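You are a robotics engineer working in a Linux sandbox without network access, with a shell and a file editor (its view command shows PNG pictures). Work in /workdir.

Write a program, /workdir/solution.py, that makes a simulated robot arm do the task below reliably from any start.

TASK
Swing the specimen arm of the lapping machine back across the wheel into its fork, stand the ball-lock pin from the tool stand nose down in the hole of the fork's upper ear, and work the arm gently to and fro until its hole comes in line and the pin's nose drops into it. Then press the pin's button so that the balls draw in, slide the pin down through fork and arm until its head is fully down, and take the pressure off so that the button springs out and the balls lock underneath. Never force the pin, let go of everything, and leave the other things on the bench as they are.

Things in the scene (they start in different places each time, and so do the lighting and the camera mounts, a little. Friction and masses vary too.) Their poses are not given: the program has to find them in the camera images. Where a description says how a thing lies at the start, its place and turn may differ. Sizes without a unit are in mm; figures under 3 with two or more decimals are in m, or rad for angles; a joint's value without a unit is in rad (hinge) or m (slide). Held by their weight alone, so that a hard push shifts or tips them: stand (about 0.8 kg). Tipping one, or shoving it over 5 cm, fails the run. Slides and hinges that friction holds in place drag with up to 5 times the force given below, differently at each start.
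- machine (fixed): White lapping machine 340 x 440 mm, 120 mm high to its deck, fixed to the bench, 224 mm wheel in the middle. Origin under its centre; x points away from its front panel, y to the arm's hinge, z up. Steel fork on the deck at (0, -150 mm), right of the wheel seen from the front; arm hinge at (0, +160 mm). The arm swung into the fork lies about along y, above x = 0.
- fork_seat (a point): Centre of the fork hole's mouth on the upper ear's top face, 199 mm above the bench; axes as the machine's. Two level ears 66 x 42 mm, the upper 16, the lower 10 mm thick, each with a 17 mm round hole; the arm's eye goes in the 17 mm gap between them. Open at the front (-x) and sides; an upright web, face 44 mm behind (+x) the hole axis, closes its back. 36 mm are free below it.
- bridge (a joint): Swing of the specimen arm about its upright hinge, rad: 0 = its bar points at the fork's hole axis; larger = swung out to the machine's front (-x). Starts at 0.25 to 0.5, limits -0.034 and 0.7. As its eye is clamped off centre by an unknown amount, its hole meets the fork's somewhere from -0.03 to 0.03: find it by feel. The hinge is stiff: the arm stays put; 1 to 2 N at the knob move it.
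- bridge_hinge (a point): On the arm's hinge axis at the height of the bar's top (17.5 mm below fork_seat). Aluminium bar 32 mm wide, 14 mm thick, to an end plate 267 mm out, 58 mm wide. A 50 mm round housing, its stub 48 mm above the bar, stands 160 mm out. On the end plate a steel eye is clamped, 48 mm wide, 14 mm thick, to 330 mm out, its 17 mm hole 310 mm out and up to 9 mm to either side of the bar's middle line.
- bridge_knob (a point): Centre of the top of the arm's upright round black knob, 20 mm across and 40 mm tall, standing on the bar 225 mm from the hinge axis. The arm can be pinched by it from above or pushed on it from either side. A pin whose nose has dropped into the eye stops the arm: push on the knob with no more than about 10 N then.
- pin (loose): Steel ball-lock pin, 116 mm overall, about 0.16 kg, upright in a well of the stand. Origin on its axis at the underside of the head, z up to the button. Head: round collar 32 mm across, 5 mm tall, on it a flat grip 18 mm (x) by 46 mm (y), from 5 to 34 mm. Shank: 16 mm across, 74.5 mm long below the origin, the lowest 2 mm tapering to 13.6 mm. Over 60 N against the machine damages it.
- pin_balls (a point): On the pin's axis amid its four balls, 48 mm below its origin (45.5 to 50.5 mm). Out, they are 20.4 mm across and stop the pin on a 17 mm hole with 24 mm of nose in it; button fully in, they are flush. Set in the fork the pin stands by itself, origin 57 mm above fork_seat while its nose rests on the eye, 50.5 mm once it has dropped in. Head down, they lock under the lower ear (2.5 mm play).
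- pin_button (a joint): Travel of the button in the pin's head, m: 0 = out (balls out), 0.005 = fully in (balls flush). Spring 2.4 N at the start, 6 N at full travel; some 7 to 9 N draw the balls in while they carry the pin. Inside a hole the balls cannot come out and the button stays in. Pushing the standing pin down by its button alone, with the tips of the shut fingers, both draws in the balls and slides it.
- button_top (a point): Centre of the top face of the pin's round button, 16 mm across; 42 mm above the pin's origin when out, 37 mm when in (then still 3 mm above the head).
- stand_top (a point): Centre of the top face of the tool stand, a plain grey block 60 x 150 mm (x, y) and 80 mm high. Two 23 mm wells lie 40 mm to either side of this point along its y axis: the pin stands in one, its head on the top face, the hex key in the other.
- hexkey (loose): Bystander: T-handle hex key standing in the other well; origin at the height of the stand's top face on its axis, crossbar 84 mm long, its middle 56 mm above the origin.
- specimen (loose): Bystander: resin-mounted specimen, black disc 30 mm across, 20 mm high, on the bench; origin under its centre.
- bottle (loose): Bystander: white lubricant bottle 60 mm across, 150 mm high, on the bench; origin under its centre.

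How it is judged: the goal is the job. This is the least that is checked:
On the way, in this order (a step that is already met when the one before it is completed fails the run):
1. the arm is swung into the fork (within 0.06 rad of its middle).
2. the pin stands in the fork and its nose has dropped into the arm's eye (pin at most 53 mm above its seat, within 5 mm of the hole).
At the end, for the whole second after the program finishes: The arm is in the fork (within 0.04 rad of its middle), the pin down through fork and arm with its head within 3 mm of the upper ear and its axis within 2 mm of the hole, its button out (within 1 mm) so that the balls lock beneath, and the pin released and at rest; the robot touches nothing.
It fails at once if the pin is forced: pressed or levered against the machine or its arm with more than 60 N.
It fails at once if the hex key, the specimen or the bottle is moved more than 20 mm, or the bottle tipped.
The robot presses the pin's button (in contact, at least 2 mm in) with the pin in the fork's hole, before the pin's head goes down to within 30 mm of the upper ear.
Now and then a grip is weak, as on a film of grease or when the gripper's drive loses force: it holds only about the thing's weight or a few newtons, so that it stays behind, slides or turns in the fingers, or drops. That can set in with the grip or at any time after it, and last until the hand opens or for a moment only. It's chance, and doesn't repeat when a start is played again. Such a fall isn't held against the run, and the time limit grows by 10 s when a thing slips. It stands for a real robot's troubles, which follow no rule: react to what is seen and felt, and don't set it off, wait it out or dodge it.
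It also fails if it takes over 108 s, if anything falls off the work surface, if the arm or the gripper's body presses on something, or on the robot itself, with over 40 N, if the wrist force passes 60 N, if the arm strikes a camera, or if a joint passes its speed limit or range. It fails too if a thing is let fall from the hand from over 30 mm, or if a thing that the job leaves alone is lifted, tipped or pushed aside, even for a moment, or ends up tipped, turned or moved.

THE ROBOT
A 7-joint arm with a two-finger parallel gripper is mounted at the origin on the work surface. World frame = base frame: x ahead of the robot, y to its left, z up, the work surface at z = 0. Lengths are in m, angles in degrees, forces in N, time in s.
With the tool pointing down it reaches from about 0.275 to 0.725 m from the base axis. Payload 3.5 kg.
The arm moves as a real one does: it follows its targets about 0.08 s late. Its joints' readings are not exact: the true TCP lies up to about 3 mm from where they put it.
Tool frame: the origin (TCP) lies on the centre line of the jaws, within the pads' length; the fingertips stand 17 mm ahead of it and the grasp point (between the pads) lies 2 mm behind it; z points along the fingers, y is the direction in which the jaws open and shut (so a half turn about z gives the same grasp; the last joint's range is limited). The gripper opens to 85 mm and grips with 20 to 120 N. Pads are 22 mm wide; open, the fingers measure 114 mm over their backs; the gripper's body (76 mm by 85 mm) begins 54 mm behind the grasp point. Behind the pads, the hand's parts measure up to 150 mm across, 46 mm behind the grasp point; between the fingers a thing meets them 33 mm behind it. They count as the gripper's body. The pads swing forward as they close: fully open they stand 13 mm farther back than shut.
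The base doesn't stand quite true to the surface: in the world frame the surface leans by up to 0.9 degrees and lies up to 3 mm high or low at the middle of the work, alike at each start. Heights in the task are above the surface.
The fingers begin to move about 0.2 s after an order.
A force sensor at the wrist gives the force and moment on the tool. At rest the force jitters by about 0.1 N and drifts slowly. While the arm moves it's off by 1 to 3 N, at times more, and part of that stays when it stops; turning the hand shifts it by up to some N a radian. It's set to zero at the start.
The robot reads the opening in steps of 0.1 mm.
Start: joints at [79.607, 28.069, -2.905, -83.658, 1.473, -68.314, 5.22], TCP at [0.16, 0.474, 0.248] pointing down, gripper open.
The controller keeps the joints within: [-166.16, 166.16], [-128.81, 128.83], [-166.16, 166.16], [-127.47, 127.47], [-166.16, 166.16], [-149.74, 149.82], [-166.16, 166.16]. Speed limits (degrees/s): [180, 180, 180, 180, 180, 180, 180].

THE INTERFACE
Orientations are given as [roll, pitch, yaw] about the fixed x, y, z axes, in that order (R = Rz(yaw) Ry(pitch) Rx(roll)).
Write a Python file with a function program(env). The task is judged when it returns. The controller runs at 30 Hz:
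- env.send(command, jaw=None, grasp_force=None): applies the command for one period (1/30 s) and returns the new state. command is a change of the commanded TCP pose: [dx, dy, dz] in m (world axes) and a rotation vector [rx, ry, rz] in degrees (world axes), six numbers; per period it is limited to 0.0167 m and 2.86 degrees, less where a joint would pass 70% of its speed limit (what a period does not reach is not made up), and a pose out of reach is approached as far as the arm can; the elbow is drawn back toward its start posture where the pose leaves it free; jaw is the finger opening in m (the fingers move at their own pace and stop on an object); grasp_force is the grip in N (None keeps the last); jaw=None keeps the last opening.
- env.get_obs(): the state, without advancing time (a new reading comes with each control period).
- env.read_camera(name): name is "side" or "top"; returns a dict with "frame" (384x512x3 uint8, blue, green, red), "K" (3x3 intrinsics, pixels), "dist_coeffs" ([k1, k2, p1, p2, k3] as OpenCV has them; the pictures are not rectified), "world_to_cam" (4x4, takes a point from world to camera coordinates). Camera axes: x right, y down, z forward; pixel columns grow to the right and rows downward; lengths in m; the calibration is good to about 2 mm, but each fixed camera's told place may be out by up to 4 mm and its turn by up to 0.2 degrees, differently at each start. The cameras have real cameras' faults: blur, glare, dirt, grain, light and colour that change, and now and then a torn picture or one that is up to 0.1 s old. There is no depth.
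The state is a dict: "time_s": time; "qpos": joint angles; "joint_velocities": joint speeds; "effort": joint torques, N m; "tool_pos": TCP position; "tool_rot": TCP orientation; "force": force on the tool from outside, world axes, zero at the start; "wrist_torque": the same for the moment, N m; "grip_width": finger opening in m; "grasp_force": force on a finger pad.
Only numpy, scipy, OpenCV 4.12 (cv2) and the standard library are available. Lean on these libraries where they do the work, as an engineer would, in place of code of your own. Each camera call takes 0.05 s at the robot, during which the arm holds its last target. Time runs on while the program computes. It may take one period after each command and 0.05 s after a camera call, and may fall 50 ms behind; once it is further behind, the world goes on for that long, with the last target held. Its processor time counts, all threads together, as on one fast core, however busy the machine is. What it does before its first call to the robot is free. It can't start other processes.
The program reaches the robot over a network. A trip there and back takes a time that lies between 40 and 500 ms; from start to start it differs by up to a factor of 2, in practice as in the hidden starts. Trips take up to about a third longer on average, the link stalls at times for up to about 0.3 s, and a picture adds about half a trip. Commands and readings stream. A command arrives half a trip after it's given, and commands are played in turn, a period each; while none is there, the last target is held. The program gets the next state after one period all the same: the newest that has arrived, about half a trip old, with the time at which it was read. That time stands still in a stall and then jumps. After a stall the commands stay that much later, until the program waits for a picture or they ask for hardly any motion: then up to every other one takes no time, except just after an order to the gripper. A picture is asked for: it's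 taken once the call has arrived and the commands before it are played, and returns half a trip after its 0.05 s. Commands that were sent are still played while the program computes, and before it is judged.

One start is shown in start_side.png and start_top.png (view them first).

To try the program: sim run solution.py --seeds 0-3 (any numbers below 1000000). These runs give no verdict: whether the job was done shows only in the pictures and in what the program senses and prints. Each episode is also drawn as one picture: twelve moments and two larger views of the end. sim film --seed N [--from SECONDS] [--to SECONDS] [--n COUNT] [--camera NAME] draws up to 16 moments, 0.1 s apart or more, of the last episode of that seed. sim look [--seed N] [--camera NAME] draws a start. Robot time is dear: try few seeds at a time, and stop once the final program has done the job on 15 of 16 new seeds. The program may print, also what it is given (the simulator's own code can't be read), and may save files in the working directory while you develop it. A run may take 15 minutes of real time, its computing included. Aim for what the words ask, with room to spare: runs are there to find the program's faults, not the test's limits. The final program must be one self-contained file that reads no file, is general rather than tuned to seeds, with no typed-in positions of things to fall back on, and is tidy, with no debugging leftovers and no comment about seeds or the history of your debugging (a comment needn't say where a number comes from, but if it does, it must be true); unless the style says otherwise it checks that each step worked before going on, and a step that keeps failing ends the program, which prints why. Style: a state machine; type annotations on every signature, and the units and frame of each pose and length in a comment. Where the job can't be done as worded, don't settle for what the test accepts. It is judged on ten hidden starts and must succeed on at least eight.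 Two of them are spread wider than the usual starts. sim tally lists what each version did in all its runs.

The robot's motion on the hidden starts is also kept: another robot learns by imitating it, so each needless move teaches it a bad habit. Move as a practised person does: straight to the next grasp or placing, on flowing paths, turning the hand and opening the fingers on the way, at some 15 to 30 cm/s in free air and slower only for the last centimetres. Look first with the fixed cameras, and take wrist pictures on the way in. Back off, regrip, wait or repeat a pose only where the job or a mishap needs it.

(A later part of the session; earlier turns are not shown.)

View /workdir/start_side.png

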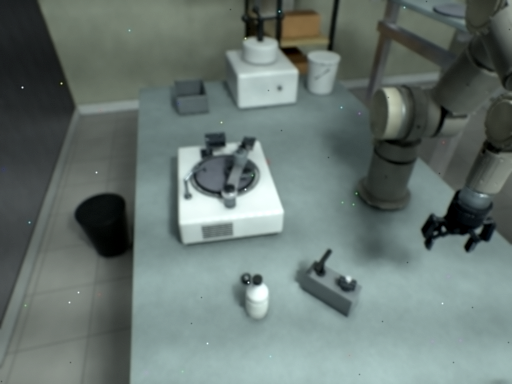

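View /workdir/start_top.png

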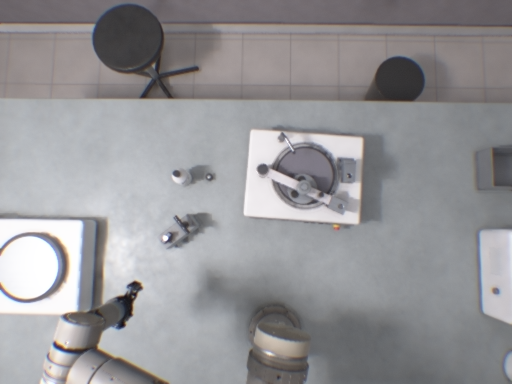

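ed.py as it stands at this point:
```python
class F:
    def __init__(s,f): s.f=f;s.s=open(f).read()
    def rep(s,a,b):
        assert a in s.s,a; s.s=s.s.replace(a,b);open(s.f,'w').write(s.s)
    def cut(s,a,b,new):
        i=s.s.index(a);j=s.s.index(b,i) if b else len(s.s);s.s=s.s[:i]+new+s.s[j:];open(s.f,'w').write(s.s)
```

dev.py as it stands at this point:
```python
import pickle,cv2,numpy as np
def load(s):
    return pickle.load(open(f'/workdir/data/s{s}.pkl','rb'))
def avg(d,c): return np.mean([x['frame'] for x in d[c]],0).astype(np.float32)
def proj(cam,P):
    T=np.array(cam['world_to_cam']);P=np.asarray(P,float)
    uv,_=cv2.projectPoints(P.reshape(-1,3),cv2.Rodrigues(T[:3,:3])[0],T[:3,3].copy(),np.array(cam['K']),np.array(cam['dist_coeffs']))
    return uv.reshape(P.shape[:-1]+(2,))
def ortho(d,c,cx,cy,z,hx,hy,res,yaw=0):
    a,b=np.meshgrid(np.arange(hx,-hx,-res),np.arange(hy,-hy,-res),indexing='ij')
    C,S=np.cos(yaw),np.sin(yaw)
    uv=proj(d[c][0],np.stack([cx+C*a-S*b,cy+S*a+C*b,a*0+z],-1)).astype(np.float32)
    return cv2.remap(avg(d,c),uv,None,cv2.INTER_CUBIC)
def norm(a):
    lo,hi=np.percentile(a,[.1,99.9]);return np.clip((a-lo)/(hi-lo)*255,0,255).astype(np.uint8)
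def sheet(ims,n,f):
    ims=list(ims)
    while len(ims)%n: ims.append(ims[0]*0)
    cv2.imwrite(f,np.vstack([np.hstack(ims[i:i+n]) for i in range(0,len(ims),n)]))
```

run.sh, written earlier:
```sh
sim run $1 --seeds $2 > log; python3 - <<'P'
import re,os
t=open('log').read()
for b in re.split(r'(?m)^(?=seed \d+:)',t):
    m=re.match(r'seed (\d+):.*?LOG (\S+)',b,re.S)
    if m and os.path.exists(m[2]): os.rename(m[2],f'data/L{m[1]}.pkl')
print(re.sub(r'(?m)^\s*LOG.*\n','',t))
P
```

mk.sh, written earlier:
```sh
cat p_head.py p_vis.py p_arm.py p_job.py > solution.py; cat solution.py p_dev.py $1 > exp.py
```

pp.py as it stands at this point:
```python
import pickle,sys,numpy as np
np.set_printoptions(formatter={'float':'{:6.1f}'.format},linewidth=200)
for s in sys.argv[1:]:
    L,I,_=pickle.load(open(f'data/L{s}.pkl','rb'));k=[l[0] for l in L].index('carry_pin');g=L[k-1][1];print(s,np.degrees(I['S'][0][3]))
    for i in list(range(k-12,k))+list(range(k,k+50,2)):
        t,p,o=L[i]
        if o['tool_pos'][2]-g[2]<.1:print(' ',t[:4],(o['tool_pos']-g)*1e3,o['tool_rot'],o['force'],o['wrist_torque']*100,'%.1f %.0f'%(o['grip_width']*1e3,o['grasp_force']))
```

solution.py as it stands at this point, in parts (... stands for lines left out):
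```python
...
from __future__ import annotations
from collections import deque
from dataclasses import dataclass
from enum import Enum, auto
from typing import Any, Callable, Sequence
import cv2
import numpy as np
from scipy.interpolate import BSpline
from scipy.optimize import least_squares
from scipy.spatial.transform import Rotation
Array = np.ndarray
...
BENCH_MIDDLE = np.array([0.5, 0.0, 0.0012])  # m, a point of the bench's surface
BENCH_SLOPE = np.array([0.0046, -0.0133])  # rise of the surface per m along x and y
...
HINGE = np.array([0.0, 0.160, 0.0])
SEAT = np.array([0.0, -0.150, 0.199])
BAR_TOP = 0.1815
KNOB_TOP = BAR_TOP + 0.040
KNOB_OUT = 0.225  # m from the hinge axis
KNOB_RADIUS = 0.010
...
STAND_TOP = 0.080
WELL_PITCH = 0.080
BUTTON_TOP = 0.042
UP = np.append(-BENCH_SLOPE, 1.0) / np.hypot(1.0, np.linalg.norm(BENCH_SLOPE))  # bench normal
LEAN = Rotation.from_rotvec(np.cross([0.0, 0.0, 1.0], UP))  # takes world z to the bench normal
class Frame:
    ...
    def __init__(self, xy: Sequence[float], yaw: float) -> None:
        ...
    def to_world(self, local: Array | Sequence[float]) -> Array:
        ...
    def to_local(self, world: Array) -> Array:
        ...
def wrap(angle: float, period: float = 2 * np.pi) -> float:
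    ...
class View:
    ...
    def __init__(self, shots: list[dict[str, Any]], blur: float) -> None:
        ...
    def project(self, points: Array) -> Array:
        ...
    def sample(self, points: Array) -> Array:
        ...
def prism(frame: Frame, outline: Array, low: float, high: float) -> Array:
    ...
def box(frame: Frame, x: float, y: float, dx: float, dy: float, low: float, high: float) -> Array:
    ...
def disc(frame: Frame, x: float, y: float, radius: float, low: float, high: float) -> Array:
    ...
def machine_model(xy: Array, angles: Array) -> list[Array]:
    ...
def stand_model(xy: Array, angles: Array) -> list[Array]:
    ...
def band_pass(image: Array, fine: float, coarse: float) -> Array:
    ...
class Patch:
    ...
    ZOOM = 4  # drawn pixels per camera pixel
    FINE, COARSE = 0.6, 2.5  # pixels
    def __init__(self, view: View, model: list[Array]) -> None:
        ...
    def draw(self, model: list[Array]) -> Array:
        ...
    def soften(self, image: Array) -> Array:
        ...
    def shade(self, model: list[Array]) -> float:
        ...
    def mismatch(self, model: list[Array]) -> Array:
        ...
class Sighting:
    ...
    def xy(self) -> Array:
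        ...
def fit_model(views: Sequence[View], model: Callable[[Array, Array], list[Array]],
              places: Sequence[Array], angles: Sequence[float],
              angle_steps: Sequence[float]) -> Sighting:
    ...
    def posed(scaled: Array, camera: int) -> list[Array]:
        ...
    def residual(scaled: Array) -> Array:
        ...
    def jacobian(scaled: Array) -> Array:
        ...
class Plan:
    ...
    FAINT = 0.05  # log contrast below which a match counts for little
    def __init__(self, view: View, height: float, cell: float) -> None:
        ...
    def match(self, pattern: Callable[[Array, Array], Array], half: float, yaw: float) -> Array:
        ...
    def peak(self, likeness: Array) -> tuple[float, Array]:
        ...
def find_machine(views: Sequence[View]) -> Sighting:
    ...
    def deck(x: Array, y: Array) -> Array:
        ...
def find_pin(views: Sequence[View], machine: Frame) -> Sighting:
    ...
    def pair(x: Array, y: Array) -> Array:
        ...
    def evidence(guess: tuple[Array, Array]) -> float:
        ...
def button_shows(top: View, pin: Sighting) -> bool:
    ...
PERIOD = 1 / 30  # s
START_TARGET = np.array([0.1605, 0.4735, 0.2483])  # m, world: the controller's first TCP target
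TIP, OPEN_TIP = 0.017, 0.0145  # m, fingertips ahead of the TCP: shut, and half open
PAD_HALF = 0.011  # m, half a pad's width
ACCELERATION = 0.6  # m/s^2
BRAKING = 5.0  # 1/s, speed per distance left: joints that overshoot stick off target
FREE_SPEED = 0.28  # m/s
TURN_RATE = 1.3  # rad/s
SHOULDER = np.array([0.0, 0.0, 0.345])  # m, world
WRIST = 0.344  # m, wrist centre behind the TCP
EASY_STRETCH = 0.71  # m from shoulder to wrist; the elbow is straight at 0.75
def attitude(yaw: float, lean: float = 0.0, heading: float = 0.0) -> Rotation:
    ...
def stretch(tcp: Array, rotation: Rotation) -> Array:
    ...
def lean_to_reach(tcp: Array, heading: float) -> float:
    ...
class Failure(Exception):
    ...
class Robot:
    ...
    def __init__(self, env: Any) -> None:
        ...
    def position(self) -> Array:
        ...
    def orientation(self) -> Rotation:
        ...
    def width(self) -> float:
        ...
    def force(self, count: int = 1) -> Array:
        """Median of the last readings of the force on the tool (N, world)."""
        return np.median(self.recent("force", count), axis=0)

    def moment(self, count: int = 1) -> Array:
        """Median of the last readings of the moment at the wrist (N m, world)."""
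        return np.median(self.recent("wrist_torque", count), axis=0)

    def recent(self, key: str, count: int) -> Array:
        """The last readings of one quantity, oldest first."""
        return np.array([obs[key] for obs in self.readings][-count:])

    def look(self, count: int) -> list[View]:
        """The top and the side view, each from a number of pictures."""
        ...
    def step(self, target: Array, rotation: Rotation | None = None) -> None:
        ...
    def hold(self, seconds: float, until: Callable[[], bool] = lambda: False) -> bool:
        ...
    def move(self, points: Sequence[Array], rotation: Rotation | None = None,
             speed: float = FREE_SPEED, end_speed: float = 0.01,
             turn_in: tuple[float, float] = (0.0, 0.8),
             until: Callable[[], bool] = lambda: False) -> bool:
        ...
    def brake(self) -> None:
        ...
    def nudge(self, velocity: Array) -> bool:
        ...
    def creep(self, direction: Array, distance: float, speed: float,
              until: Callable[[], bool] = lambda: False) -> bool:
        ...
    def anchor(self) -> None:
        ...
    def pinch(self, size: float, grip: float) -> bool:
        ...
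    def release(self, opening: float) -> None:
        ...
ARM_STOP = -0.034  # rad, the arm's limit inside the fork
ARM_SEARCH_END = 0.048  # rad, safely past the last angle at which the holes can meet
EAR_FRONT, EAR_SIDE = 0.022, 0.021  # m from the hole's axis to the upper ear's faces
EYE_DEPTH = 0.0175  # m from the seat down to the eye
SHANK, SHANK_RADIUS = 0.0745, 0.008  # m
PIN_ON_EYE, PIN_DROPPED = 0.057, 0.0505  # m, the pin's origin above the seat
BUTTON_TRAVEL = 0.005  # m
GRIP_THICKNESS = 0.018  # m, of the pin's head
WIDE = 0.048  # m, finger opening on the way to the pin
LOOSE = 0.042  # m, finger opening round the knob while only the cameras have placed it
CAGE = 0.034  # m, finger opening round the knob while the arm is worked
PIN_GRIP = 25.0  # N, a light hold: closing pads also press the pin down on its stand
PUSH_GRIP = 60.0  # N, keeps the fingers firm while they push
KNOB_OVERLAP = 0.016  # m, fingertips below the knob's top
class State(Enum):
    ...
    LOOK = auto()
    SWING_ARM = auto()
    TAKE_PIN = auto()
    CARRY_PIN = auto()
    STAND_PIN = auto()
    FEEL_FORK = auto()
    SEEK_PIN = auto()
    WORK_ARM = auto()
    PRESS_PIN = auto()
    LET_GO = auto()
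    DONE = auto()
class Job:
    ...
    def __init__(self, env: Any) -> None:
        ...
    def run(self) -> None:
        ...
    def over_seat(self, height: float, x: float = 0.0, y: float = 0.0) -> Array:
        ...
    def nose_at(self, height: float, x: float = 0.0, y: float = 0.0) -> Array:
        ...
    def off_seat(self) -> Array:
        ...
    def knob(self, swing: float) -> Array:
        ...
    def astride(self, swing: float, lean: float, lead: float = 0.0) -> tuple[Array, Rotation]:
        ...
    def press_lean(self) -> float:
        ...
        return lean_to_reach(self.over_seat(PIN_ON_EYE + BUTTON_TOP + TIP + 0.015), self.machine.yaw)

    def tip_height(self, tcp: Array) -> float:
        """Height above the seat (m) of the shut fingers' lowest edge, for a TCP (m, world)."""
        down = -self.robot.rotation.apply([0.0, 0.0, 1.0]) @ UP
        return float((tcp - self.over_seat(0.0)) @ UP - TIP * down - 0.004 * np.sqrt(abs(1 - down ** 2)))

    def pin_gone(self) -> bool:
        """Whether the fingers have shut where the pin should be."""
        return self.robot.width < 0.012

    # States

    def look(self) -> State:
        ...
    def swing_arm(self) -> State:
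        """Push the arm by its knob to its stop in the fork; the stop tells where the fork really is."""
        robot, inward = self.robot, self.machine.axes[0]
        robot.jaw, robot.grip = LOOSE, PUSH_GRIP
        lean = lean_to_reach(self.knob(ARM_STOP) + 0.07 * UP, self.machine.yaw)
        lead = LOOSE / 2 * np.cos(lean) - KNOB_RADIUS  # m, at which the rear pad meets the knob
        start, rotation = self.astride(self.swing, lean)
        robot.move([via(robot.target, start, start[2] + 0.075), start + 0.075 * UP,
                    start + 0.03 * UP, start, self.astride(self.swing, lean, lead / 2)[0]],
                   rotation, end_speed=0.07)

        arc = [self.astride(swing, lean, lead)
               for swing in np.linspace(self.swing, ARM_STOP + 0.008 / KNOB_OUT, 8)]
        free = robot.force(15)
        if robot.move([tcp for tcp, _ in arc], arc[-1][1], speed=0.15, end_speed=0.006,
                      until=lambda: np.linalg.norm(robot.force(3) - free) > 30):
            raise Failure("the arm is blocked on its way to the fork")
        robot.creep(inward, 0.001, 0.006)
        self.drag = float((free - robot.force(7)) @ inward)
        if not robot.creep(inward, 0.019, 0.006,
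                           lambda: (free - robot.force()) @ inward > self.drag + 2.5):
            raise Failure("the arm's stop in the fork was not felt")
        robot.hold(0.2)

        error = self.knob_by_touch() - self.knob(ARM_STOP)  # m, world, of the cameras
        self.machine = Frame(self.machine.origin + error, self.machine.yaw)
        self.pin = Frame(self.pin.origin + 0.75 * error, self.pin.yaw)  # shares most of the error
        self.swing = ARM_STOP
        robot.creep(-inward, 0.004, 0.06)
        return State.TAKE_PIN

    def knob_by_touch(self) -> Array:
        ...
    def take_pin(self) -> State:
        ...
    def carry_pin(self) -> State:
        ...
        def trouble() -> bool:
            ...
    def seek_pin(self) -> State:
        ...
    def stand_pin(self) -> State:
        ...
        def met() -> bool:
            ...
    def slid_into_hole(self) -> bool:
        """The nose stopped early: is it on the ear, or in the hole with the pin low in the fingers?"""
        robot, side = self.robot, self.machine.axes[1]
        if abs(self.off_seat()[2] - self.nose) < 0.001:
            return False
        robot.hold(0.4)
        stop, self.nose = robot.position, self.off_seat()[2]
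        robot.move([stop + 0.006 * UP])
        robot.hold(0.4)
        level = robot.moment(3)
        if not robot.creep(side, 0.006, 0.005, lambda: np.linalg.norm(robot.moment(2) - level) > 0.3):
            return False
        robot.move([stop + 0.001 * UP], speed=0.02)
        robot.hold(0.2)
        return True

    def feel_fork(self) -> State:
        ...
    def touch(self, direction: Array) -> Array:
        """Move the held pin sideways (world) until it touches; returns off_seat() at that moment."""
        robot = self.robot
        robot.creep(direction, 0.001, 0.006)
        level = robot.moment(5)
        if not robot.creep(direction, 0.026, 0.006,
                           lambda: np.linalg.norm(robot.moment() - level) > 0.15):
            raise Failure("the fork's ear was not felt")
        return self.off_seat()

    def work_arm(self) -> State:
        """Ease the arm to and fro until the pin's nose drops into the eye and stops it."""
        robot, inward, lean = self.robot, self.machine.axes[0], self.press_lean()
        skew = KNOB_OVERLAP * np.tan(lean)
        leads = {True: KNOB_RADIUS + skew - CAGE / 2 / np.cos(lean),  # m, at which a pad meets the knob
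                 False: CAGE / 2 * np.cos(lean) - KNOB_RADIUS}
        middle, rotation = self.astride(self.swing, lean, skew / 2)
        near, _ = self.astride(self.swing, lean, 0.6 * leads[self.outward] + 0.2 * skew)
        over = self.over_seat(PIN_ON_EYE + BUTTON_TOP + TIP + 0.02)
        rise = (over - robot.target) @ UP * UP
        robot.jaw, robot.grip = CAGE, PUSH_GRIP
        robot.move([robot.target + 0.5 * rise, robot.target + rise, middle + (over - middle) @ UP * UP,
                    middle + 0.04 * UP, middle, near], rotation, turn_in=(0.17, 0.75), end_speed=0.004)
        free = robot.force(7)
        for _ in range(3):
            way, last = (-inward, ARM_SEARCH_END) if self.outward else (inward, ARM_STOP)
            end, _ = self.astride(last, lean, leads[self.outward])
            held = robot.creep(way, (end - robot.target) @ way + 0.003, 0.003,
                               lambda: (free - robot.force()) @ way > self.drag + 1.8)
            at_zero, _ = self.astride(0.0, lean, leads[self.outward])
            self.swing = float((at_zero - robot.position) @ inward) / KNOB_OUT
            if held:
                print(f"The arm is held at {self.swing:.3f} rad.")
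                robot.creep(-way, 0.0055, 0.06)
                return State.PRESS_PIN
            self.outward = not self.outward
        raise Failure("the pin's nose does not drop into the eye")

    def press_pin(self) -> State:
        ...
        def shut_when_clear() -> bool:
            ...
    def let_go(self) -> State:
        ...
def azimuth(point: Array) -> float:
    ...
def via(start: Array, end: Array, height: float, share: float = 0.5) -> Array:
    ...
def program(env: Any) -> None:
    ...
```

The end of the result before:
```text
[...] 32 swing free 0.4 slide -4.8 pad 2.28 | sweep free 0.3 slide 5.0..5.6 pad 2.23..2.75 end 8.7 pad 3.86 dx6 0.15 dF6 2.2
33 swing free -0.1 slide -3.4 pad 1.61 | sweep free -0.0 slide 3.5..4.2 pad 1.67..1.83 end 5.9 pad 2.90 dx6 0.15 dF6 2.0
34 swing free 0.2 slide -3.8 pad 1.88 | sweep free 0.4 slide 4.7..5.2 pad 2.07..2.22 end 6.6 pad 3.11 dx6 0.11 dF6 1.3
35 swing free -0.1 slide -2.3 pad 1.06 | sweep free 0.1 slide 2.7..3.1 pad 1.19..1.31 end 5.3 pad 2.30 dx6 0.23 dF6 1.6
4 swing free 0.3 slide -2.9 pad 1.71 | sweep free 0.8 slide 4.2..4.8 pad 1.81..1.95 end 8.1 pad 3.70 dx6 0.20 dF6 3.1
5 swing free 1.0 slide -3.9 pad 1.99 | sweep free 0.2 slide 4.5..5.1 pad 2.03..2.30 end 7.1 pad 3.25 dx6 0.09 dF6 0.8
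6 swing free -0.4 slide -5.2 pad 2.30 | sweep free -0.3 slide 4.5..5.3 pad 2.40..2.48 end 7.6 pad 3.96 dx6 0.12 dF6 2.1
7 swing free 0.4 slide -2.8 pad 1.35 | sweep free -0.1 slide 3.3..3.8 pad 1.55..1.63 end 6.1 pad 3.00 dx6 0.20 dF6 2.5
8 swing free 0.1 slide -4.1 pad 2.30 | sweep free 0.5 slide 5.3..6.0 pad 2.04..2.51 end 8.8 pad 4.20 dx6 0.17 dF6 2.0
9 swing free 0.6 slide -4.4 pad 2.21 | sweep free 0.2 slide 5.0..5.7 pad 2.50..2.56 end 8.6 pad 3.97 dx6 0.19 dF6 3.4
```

```bash
cd /workdir; python3 - <<'E'
from ed import F
F('p_arm.py').rep('''    def recent(''','''    def pad_push(self, count: int = 1) -> float:
        """Force (N) on the one pad that pushes; the reading is the mean of both, without offset."""
        return 2 * float(np.median(self.recent("grasp_force", count)))

    def recent(''')
f=F('p_job.py')
f.rep('''        self.drag = float((free - robot.force(7)) @ inward)
        if not robot.creep(inward, 0.019, 0.006,
                           lambda: (free - robot.force()) @ inward > self.drag + 2.5):
''','''        self.drag, sliding = robot.pad_push(15), robot.force(7)
        if not robot.creep(inward, 0.019, 0.006, lambda: self.arm_held(inward, sliding + self.drag * inward)):
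'''.replace("0.006, lambda","0.006,\n                           lambda"))
f.rep("lambda: (free - robot.force()) @ way > self.drag + 1.8)","lambda: self.arm_held(way, free))")
f.rep("        robot.hold(0.2)\n\n        error","        robot.hold(0.25)\n\n        error")
f.rep('''    def pin_gone''','''    def arm_held(self, way: Array, free: Array) -> bool:
        """Whether the knob resists a push (world) beyond its drag; free: unloaded force (N, world)."""
        return bool(self.robot.pad_push() > self.drag + 1.7
                    or (free - self.robot.force()) @ way > self.drag + 4.0)

    def pin_gone''')
E
bash mk.sh; bash run.sh solution.py 2000-2007;  bash run.sh solution.py 2008-2015; sim tally | tail -2
```

```text
seed 2000: ran (54.38 s, 2.04 s) | {'wrist_N': 17.72, 'joint_speed': 0.4} | 0.0 LOOK | 0.0 SWING_ARM | 11.1 TAKE_PIN | 15.9 CARRY_PIN | The grip gave a little: the pin may hang lower in the fingers. | 20.6 STAND_PIN | 27.1 FEEL_FORK | 33.4 STAND_PIN | 37.7 WORK_ARM | The arm is held at -0.003 rad. | 44.5 PRESS_PIN | The head is down: the button bottoms 37.1 mm above the seat. | 51.7 LET_GO | Done
seed 2001: ran (38.48 s, 2.02 s) | {'wrist_N': 11.43, 'joint_speed': 0.26} | 0.0 LOOK | 0.0 SWING_ARM | 9.8 TAKE_PIN | 14.3 CARRY_PIN | 18.0 STAND_PIN | 21.7 WORK_ARM | The arm is held at -0.003 rad. | 28.3 PRESS_PIN | The head is down: the button bottoms 36.8 mm above the seat. | 35.6 LET_GO | Done
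seed 2002: ran (40.13 s, 2.14 s) | {'wrist_N': 31.65, 'joint_speed': 0.48} | 0.0 LOOK | 0.0 SWING_ARM | 9.9 TAKE_PIN | 14.2 CARRY_PIN | The grip gave a little: the pin may hang lower in the fingers. | 17.8 STAND_PIN | 24.7 WORK_ARM | The arm is held at -0.015 rad. | 29.8 PRESS_PIN | The head is down: the button bottoms 36.8 mm above the seat. | 37.5 LET_GO | Done
seed 2003: ran (40.52 s, 2.16 s) | {'wrist_N': 17.25, 'joint_speed': 0.29} | 0.0 LOOK | 0.0 SWING_ARM | 10.1 TAKE_PIN | 14.6 CARRY_PIN | The grip gave a little: the pin may hang lower in the fingers. | 18.4 STAND_PIN | 25.5 WORK_ARM | The arm is held at -0.015 rad. | 30.7 PRESS_PIN | The head is down: the button bottoms 36.8 mm above the seat. | 37.7 LET_GO | Done
seed 2004: ran (38.05 s, 2.04 s) | {'wrist_N': 18.36, 'joint_speed': 0.29} | 0.0 LOOK | 0.0 SWING_ARM | 10.4 TAKE_PIN | 15.5 CARRY_PIN | 19.9 STAND_PIN | 23.5 WORK_ARM | The arm is held at -0.021 rad. | 28.1 PRESS_PIN | The head is down: the button bottoms 36.8 mm above the seat. | 35.3 LET_GO | Done
seed 2005: ran (45.25 s, 1.92 s) | {'wrist_N': 22.04, 'joint_speed': 0.27} | 0.0 LOOK | 0.0 SWING_ARM | 10.8 TAKE_PIN | 15.6 CARRY_PIN | The pin slipped out of the fingers. | 17.6 TAKE_PIN | 20.4 CARRY_PIN | 24.5 STAND_PIN | 28.3 WORK_ARM | The arm is held at 0.011 rad. | 35.4 PRESS_PIN | The head is down: the button bottoms 36.8 mm above the seat. | 42.5 LET_GO | Done
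seed 2006: ran (40.95 s, 1.62 s) | {'wrist_N': 17.28, 'joint_speed': 0.29} | 0.0 LOOK | 0.0 SWING_ARM | 9.2 TAKE_PIN | 13.9 CARRY_PIN | 17.9 STAND_PIN | 22.1 WORK_ARM | The arm is held at 0.032 rad. | 30.9 PRESS_PIN | The head is down: the button bottoms 36.8 mm above the seat. | 38.0 LET_GO | Done
seed 2007: ran (43.27 s, 1.97 s) | {'wrist_N': 16.95, 'joint_speed': 0.28} | 0.0 LOOK | 0.0 SWING_ARM | 9.9 TAKE_PIN | 14.4 CARRY_PIN | The grip gave a little: the pin may hang lower in the fingers. | 18.4 STAND_PIN | 25.4 WORK_ARM | The arm is held at 0.012 rad. | 32.9 PRESS_PIN | The head is down: the button bottoms 36.8 mm above the seat. | 40.4 LET_GO | Done
seed 2008: ran (40.83 s, 1.73 s) | {'wrist_N': 19.8, 'joint_speed': 0.28} | 0.0 LOOK | 0.0 SWING_ARM | 10.2 TAKE_PIN | 14.7 CARRY_PIN | 18.4 STAND_PIN | 22.5 WORK_ARM | The arm is held at 0.021 rad. | 31.0 PRESS_PIN | The head is down: the button bottoms 36.8 mm above the seat. | 38.1 LET_GO | Done
seed 2009: ran (37.51 s, 1.88 s) | {'wrist_N': 18.98, 'joint_speed': 0.29} | 0.0 LOOK | 0.0 SWING_ARM | 10.6 TAKE_PIN | 15.1 CARRY_PIN | 18.8 STAND_PIN | 22.6 WORK_ARM | The arm is held at -0.013 rad. | 27.8 PRESS_PIN | The head is down: the button bottoms 36.8 mm above the seat. | 34.7 LET_GO | Done
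seed 2010: ran (41.99 s, 1.83 s) | {'wrist_N': 19.3, 'joint_speed': 0.38} | 0.0 LOOK | 0.0 SWING_ARM | 11.0 TAKE_PIN | 15.6 CARRY_PIN | 19.5 STAND_PIN | 23.7 WORK_ARM | The arm is held at 0.007 rad. | 31.4 PRESS_PIN | The head is down: the button bottoms 36.8 mm above the seat. | 39.3 LET_GO | Done
seed 2011: ran (39.43 s, 2.02 s) | {'wrist_N': 17.81, 'joint_speed': 0.3} | 0.0 LOOK | 0.0 SWING_ARM | 10.9 TAKE_PIN | 15.6 CARRY_PIN | 19.6 STAND_PIN | 23.2 WORK_ARM | The arm is held at -0.001 rad. | 29.4 PRESS_PIN | The head is down: the button bottoms 36.8 mm above the seat. | 36.6 LET_GO | Done
seed 2012: ran (39.39 s, 1.88 s) | {'wrist_N': 15.52, 'joint_speed': 0.33} | 0.0 LOOK | 0.0 SWING_ARM | 10.1 TAKE_PIN | 14.4 CARRY_PIN | 18.1 STAND_PIN | 21.3 WORK_ARM | The arm is held at 0.023 rad. | 29.2 PRESS_PIN | The head is down: the button bottoms 36.8 mm above the seat. | 36.7 LET_GO | Done
seed 2013: ran (37.36 s, 2.01 s) | {'wrist_N': 15.75, 'joint_speed': 0.31} | 0.0 LOOK | 0.0 SWING_ARM | 10.2 TAKE_PIN | 14.2 CARRY_PIN | 17.6 STAND_PIN | 21.0 WORK_ARM | The arm is held at 0.009 rad. | 27.7 PRESS_PIN | The head is down: the button bottoms 36.8 mm above the seat. | 34.6 LET_GO | Done
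seed 2014: ran (46.54 s, 1.69 s) | {'wrist_N': 28.02, 'joint_speed': 0.3} | 0.0 LOOK | 0.0 SWING_ARM | 11.4 TAKE_PIN | 16.0 CARRY_PIN | The grip gave a little: the pin may hang lower in the fingers. | 19.8 STAND_PIN | 26.5 WORK_ARM | The arm is held at 0.035 rad. | 35.9 PRESS_PIN | The head is down: the button bottoms 36.7 mm above the seat. | 43.6 LET_GO | Done
seed 2015: ran (47.78 s, 2.08 s) | {'wrist_N': 13.48, 'joint_speed': 0.39} | 0.0 LOOK | 0.0 SWING_ARM | 9.6 TAKE_PIN | 14.4 CARRY_PIN | 18.6 STAND_PIN | 20.9 FEEL_FORK | 28.1 STAND_PIN | 31.5 WORK_ARM | The arm is held at -0.010 rad. | 38.0 PRESS_PIN | The head is down: the button bottoms 37.1 mm above the seat. | 44.9 LET_GO | Done
version 13, exp.py: 2 runs, on seeds 1002,1005; peak wrist force 18 N, highest fall 2 mm, largest shift of a thing to be left alone 3 mm
version 14, solution.py as it stands: 16 runs, on seeds 2000-2015; peak wrist force 32 N, highest fall 3 mm, largest shift of a thing to be left alone 4 mm
```

```bash
cd /workdir; python3 - <<'E'
from dev import *
import glob
for s in (1002,1005,21):
    L=pickle.load(open(f'data/L{s}.pkl','rb'))[0];k=[l[0] for l in L].index('carry_pin');print(s,[(round(l[2]['grip_width']*1e3,2),round(l[2]['grasp_force'])) for l in L[k-7:k+14]])
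ims=[]
for s in range(2000,2016):
    a=cv2.imread(sorted(glob.glob(f'pics/film_*_{s}.png'))[-1]);ims.append(cv2.resize(a[745:1085,740:1080],None,fx=1.45,fy=1.45,interpolation=cv2.INTER_CUBIC))
sheet(ims,4,'a.png')
import ast
t=ast.parse(open('solution.py').read());print('unannotated',[n.name for n in ast.walk(t) if isinstance(n,ast.FunctionDef) and (n.returns is None or any(a.annotation is None and a.arg!='self' for a in n.args.args))])
E
grep -n -i "seed\|open(\|pickle\|debug" solution.py
```

View /workdir/a.png

```text
1002 [(19.4, 0), (18.33, 1), (17.61, 24), (17.61, 25), (17.61, 25), (17.61, 24), (17.61, 25), (17.61, 25), (17.61, 25), (17.61, 25), (17.61, 25), (17.61, 25), (17.61, 25), (17.61, 25), (17.61, 25), (17.61, 25), (17.61, 25), (17.61, 25), (17.61, 25), (17.61, 24), (17.61, 24)]
1005 [(21.42, 0), (20.47, 0), (19.4, 0), (17.85, 8), (17.61, 25), (17.61, 25), (17.61, 25), (17.61, 25), (17.61, 25), (17.61, 25), (17.61, 25), (17.61, 25), (17.61, 25), (17.61, 25), (17.61, 25), (17.61, 25), (17.61, 25), (17.61, 25), (17.61, 25), (17.61, 25), (17.61, 25)]
21 [(19.63, 0), (19.4, 0), (18.33, 1), (17.61, 25), (17.61, 26), (17.61, 25), (17.61, 25), (17.61, 25), (17.61, 25), (17.61, 25), (17.61, 25), (17.61, 25), (17.61, 25), (17.61, 25), (17.61, 25), (17.61, 25), (17.61, 25), (17.61, 25), (17.61, 25), (17.61, 25), (17.61, 25)]
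unannotated []
```

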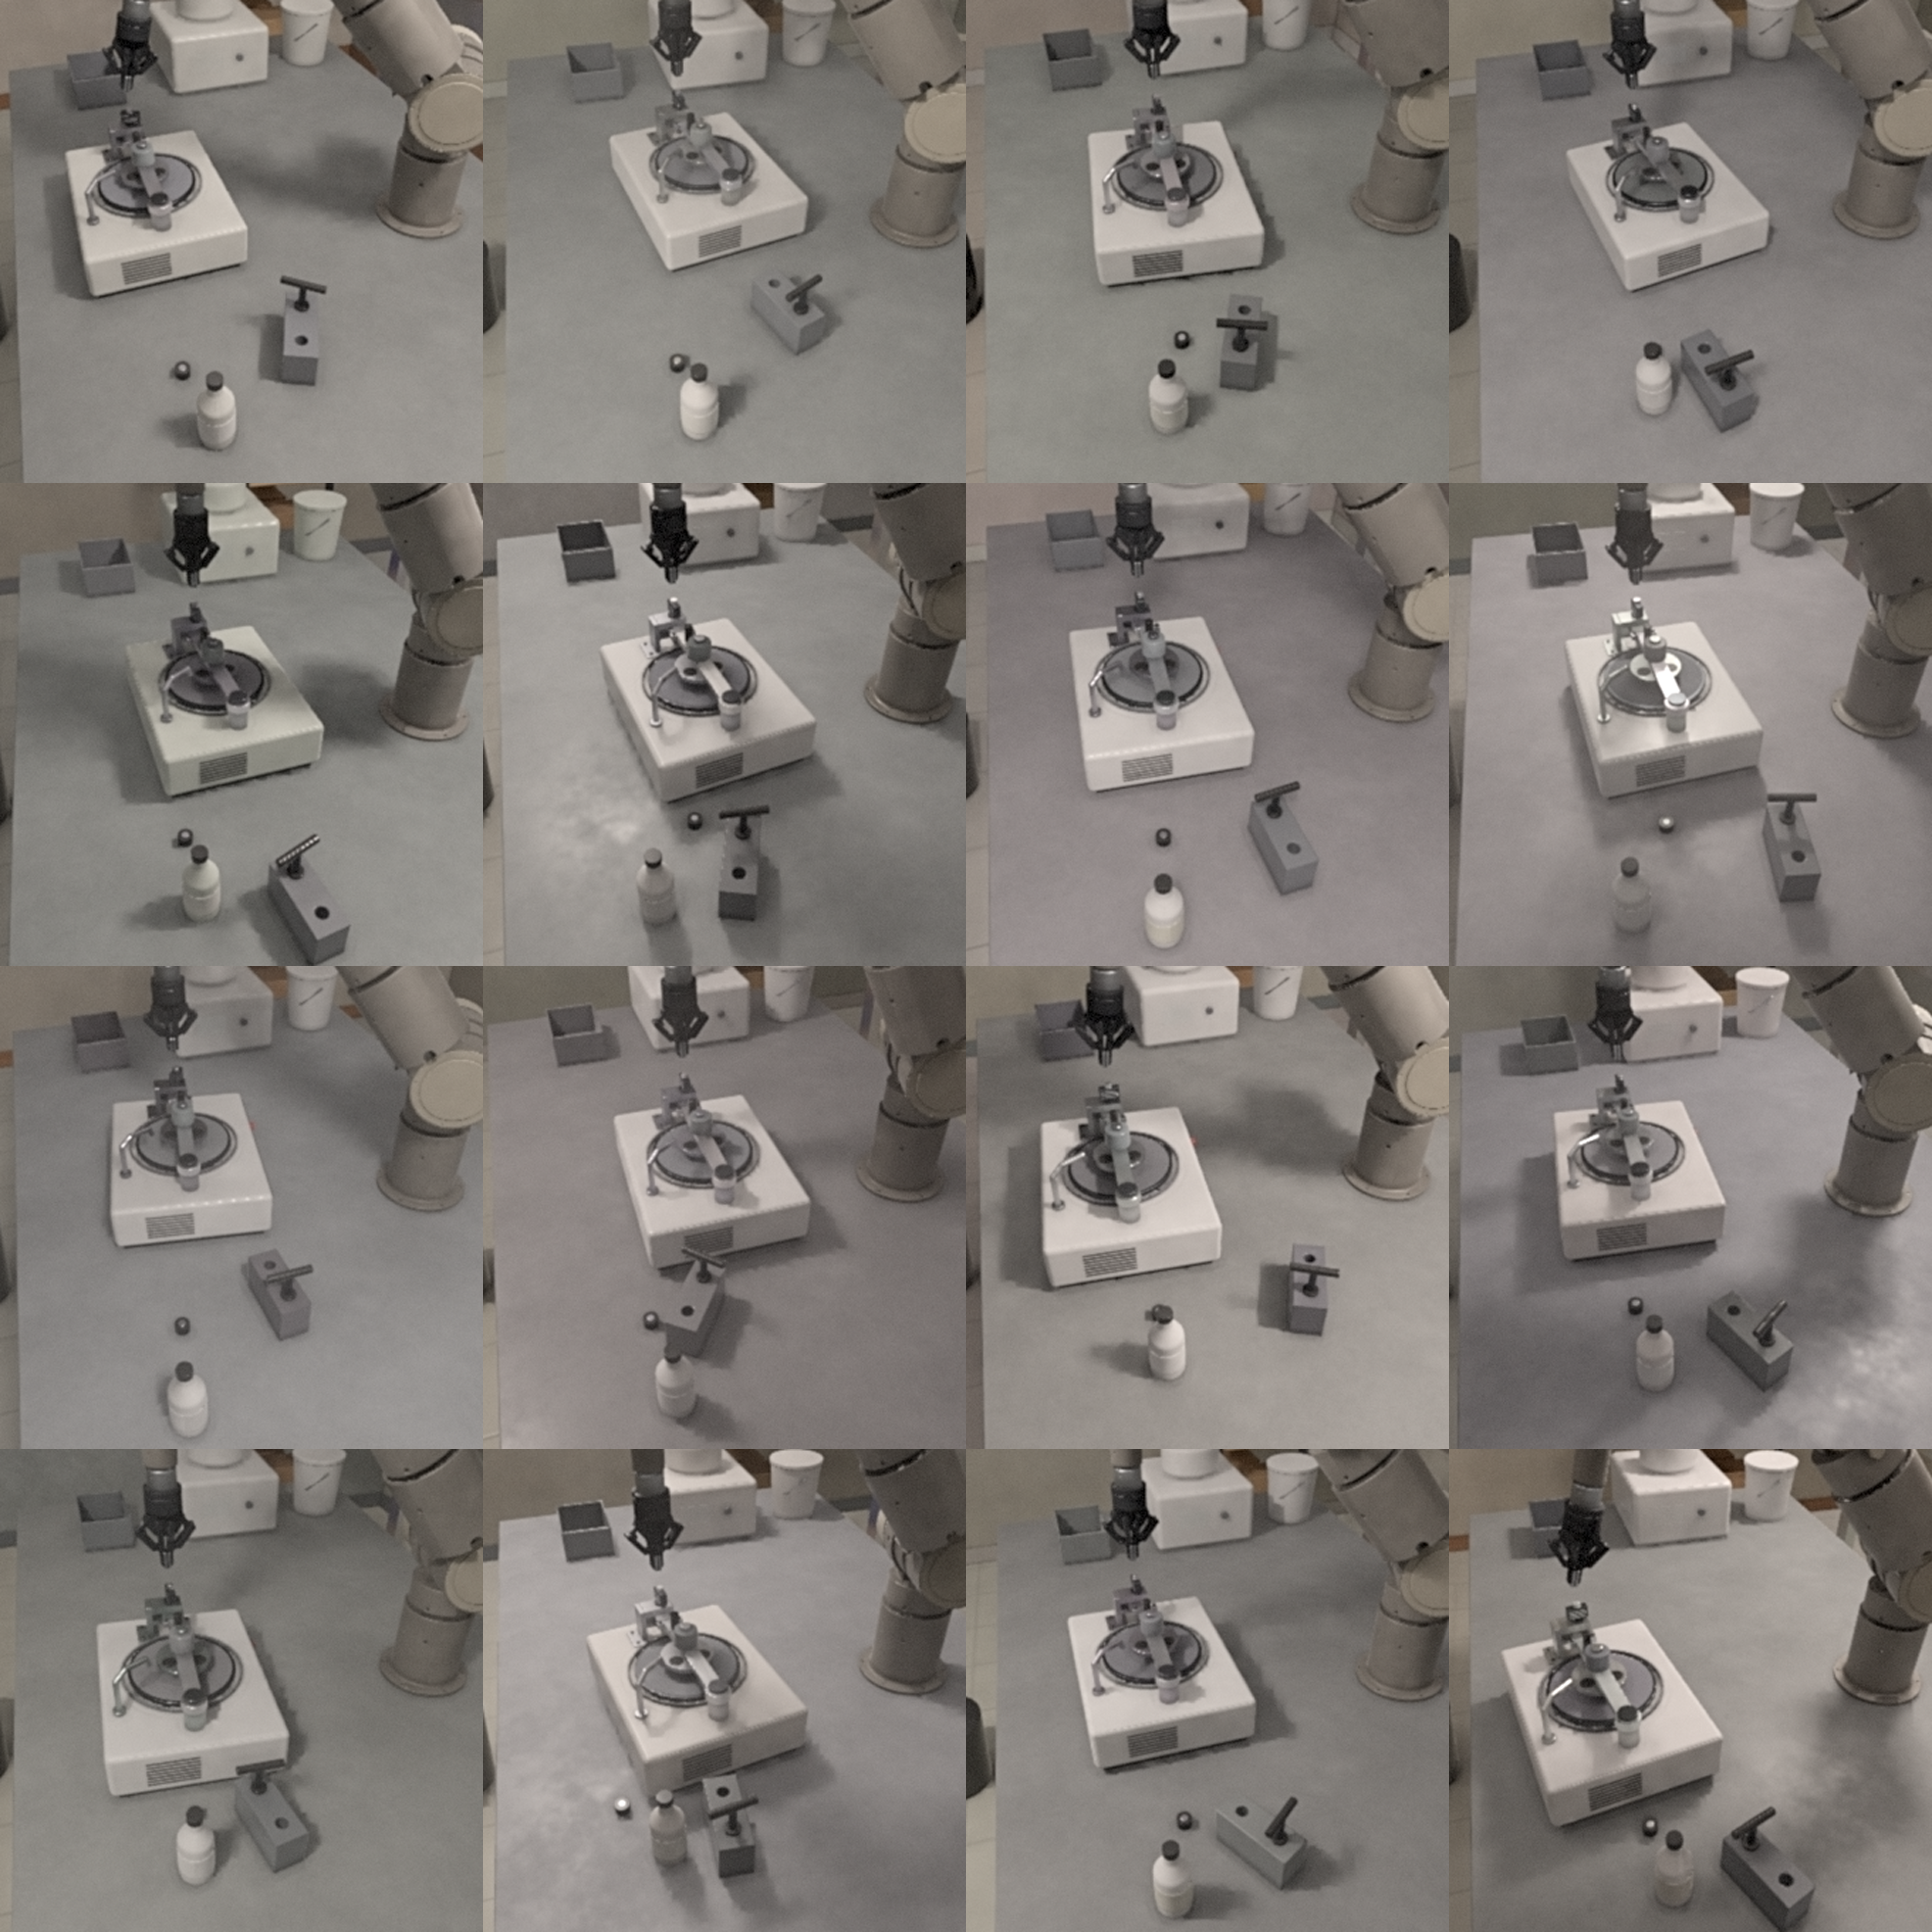

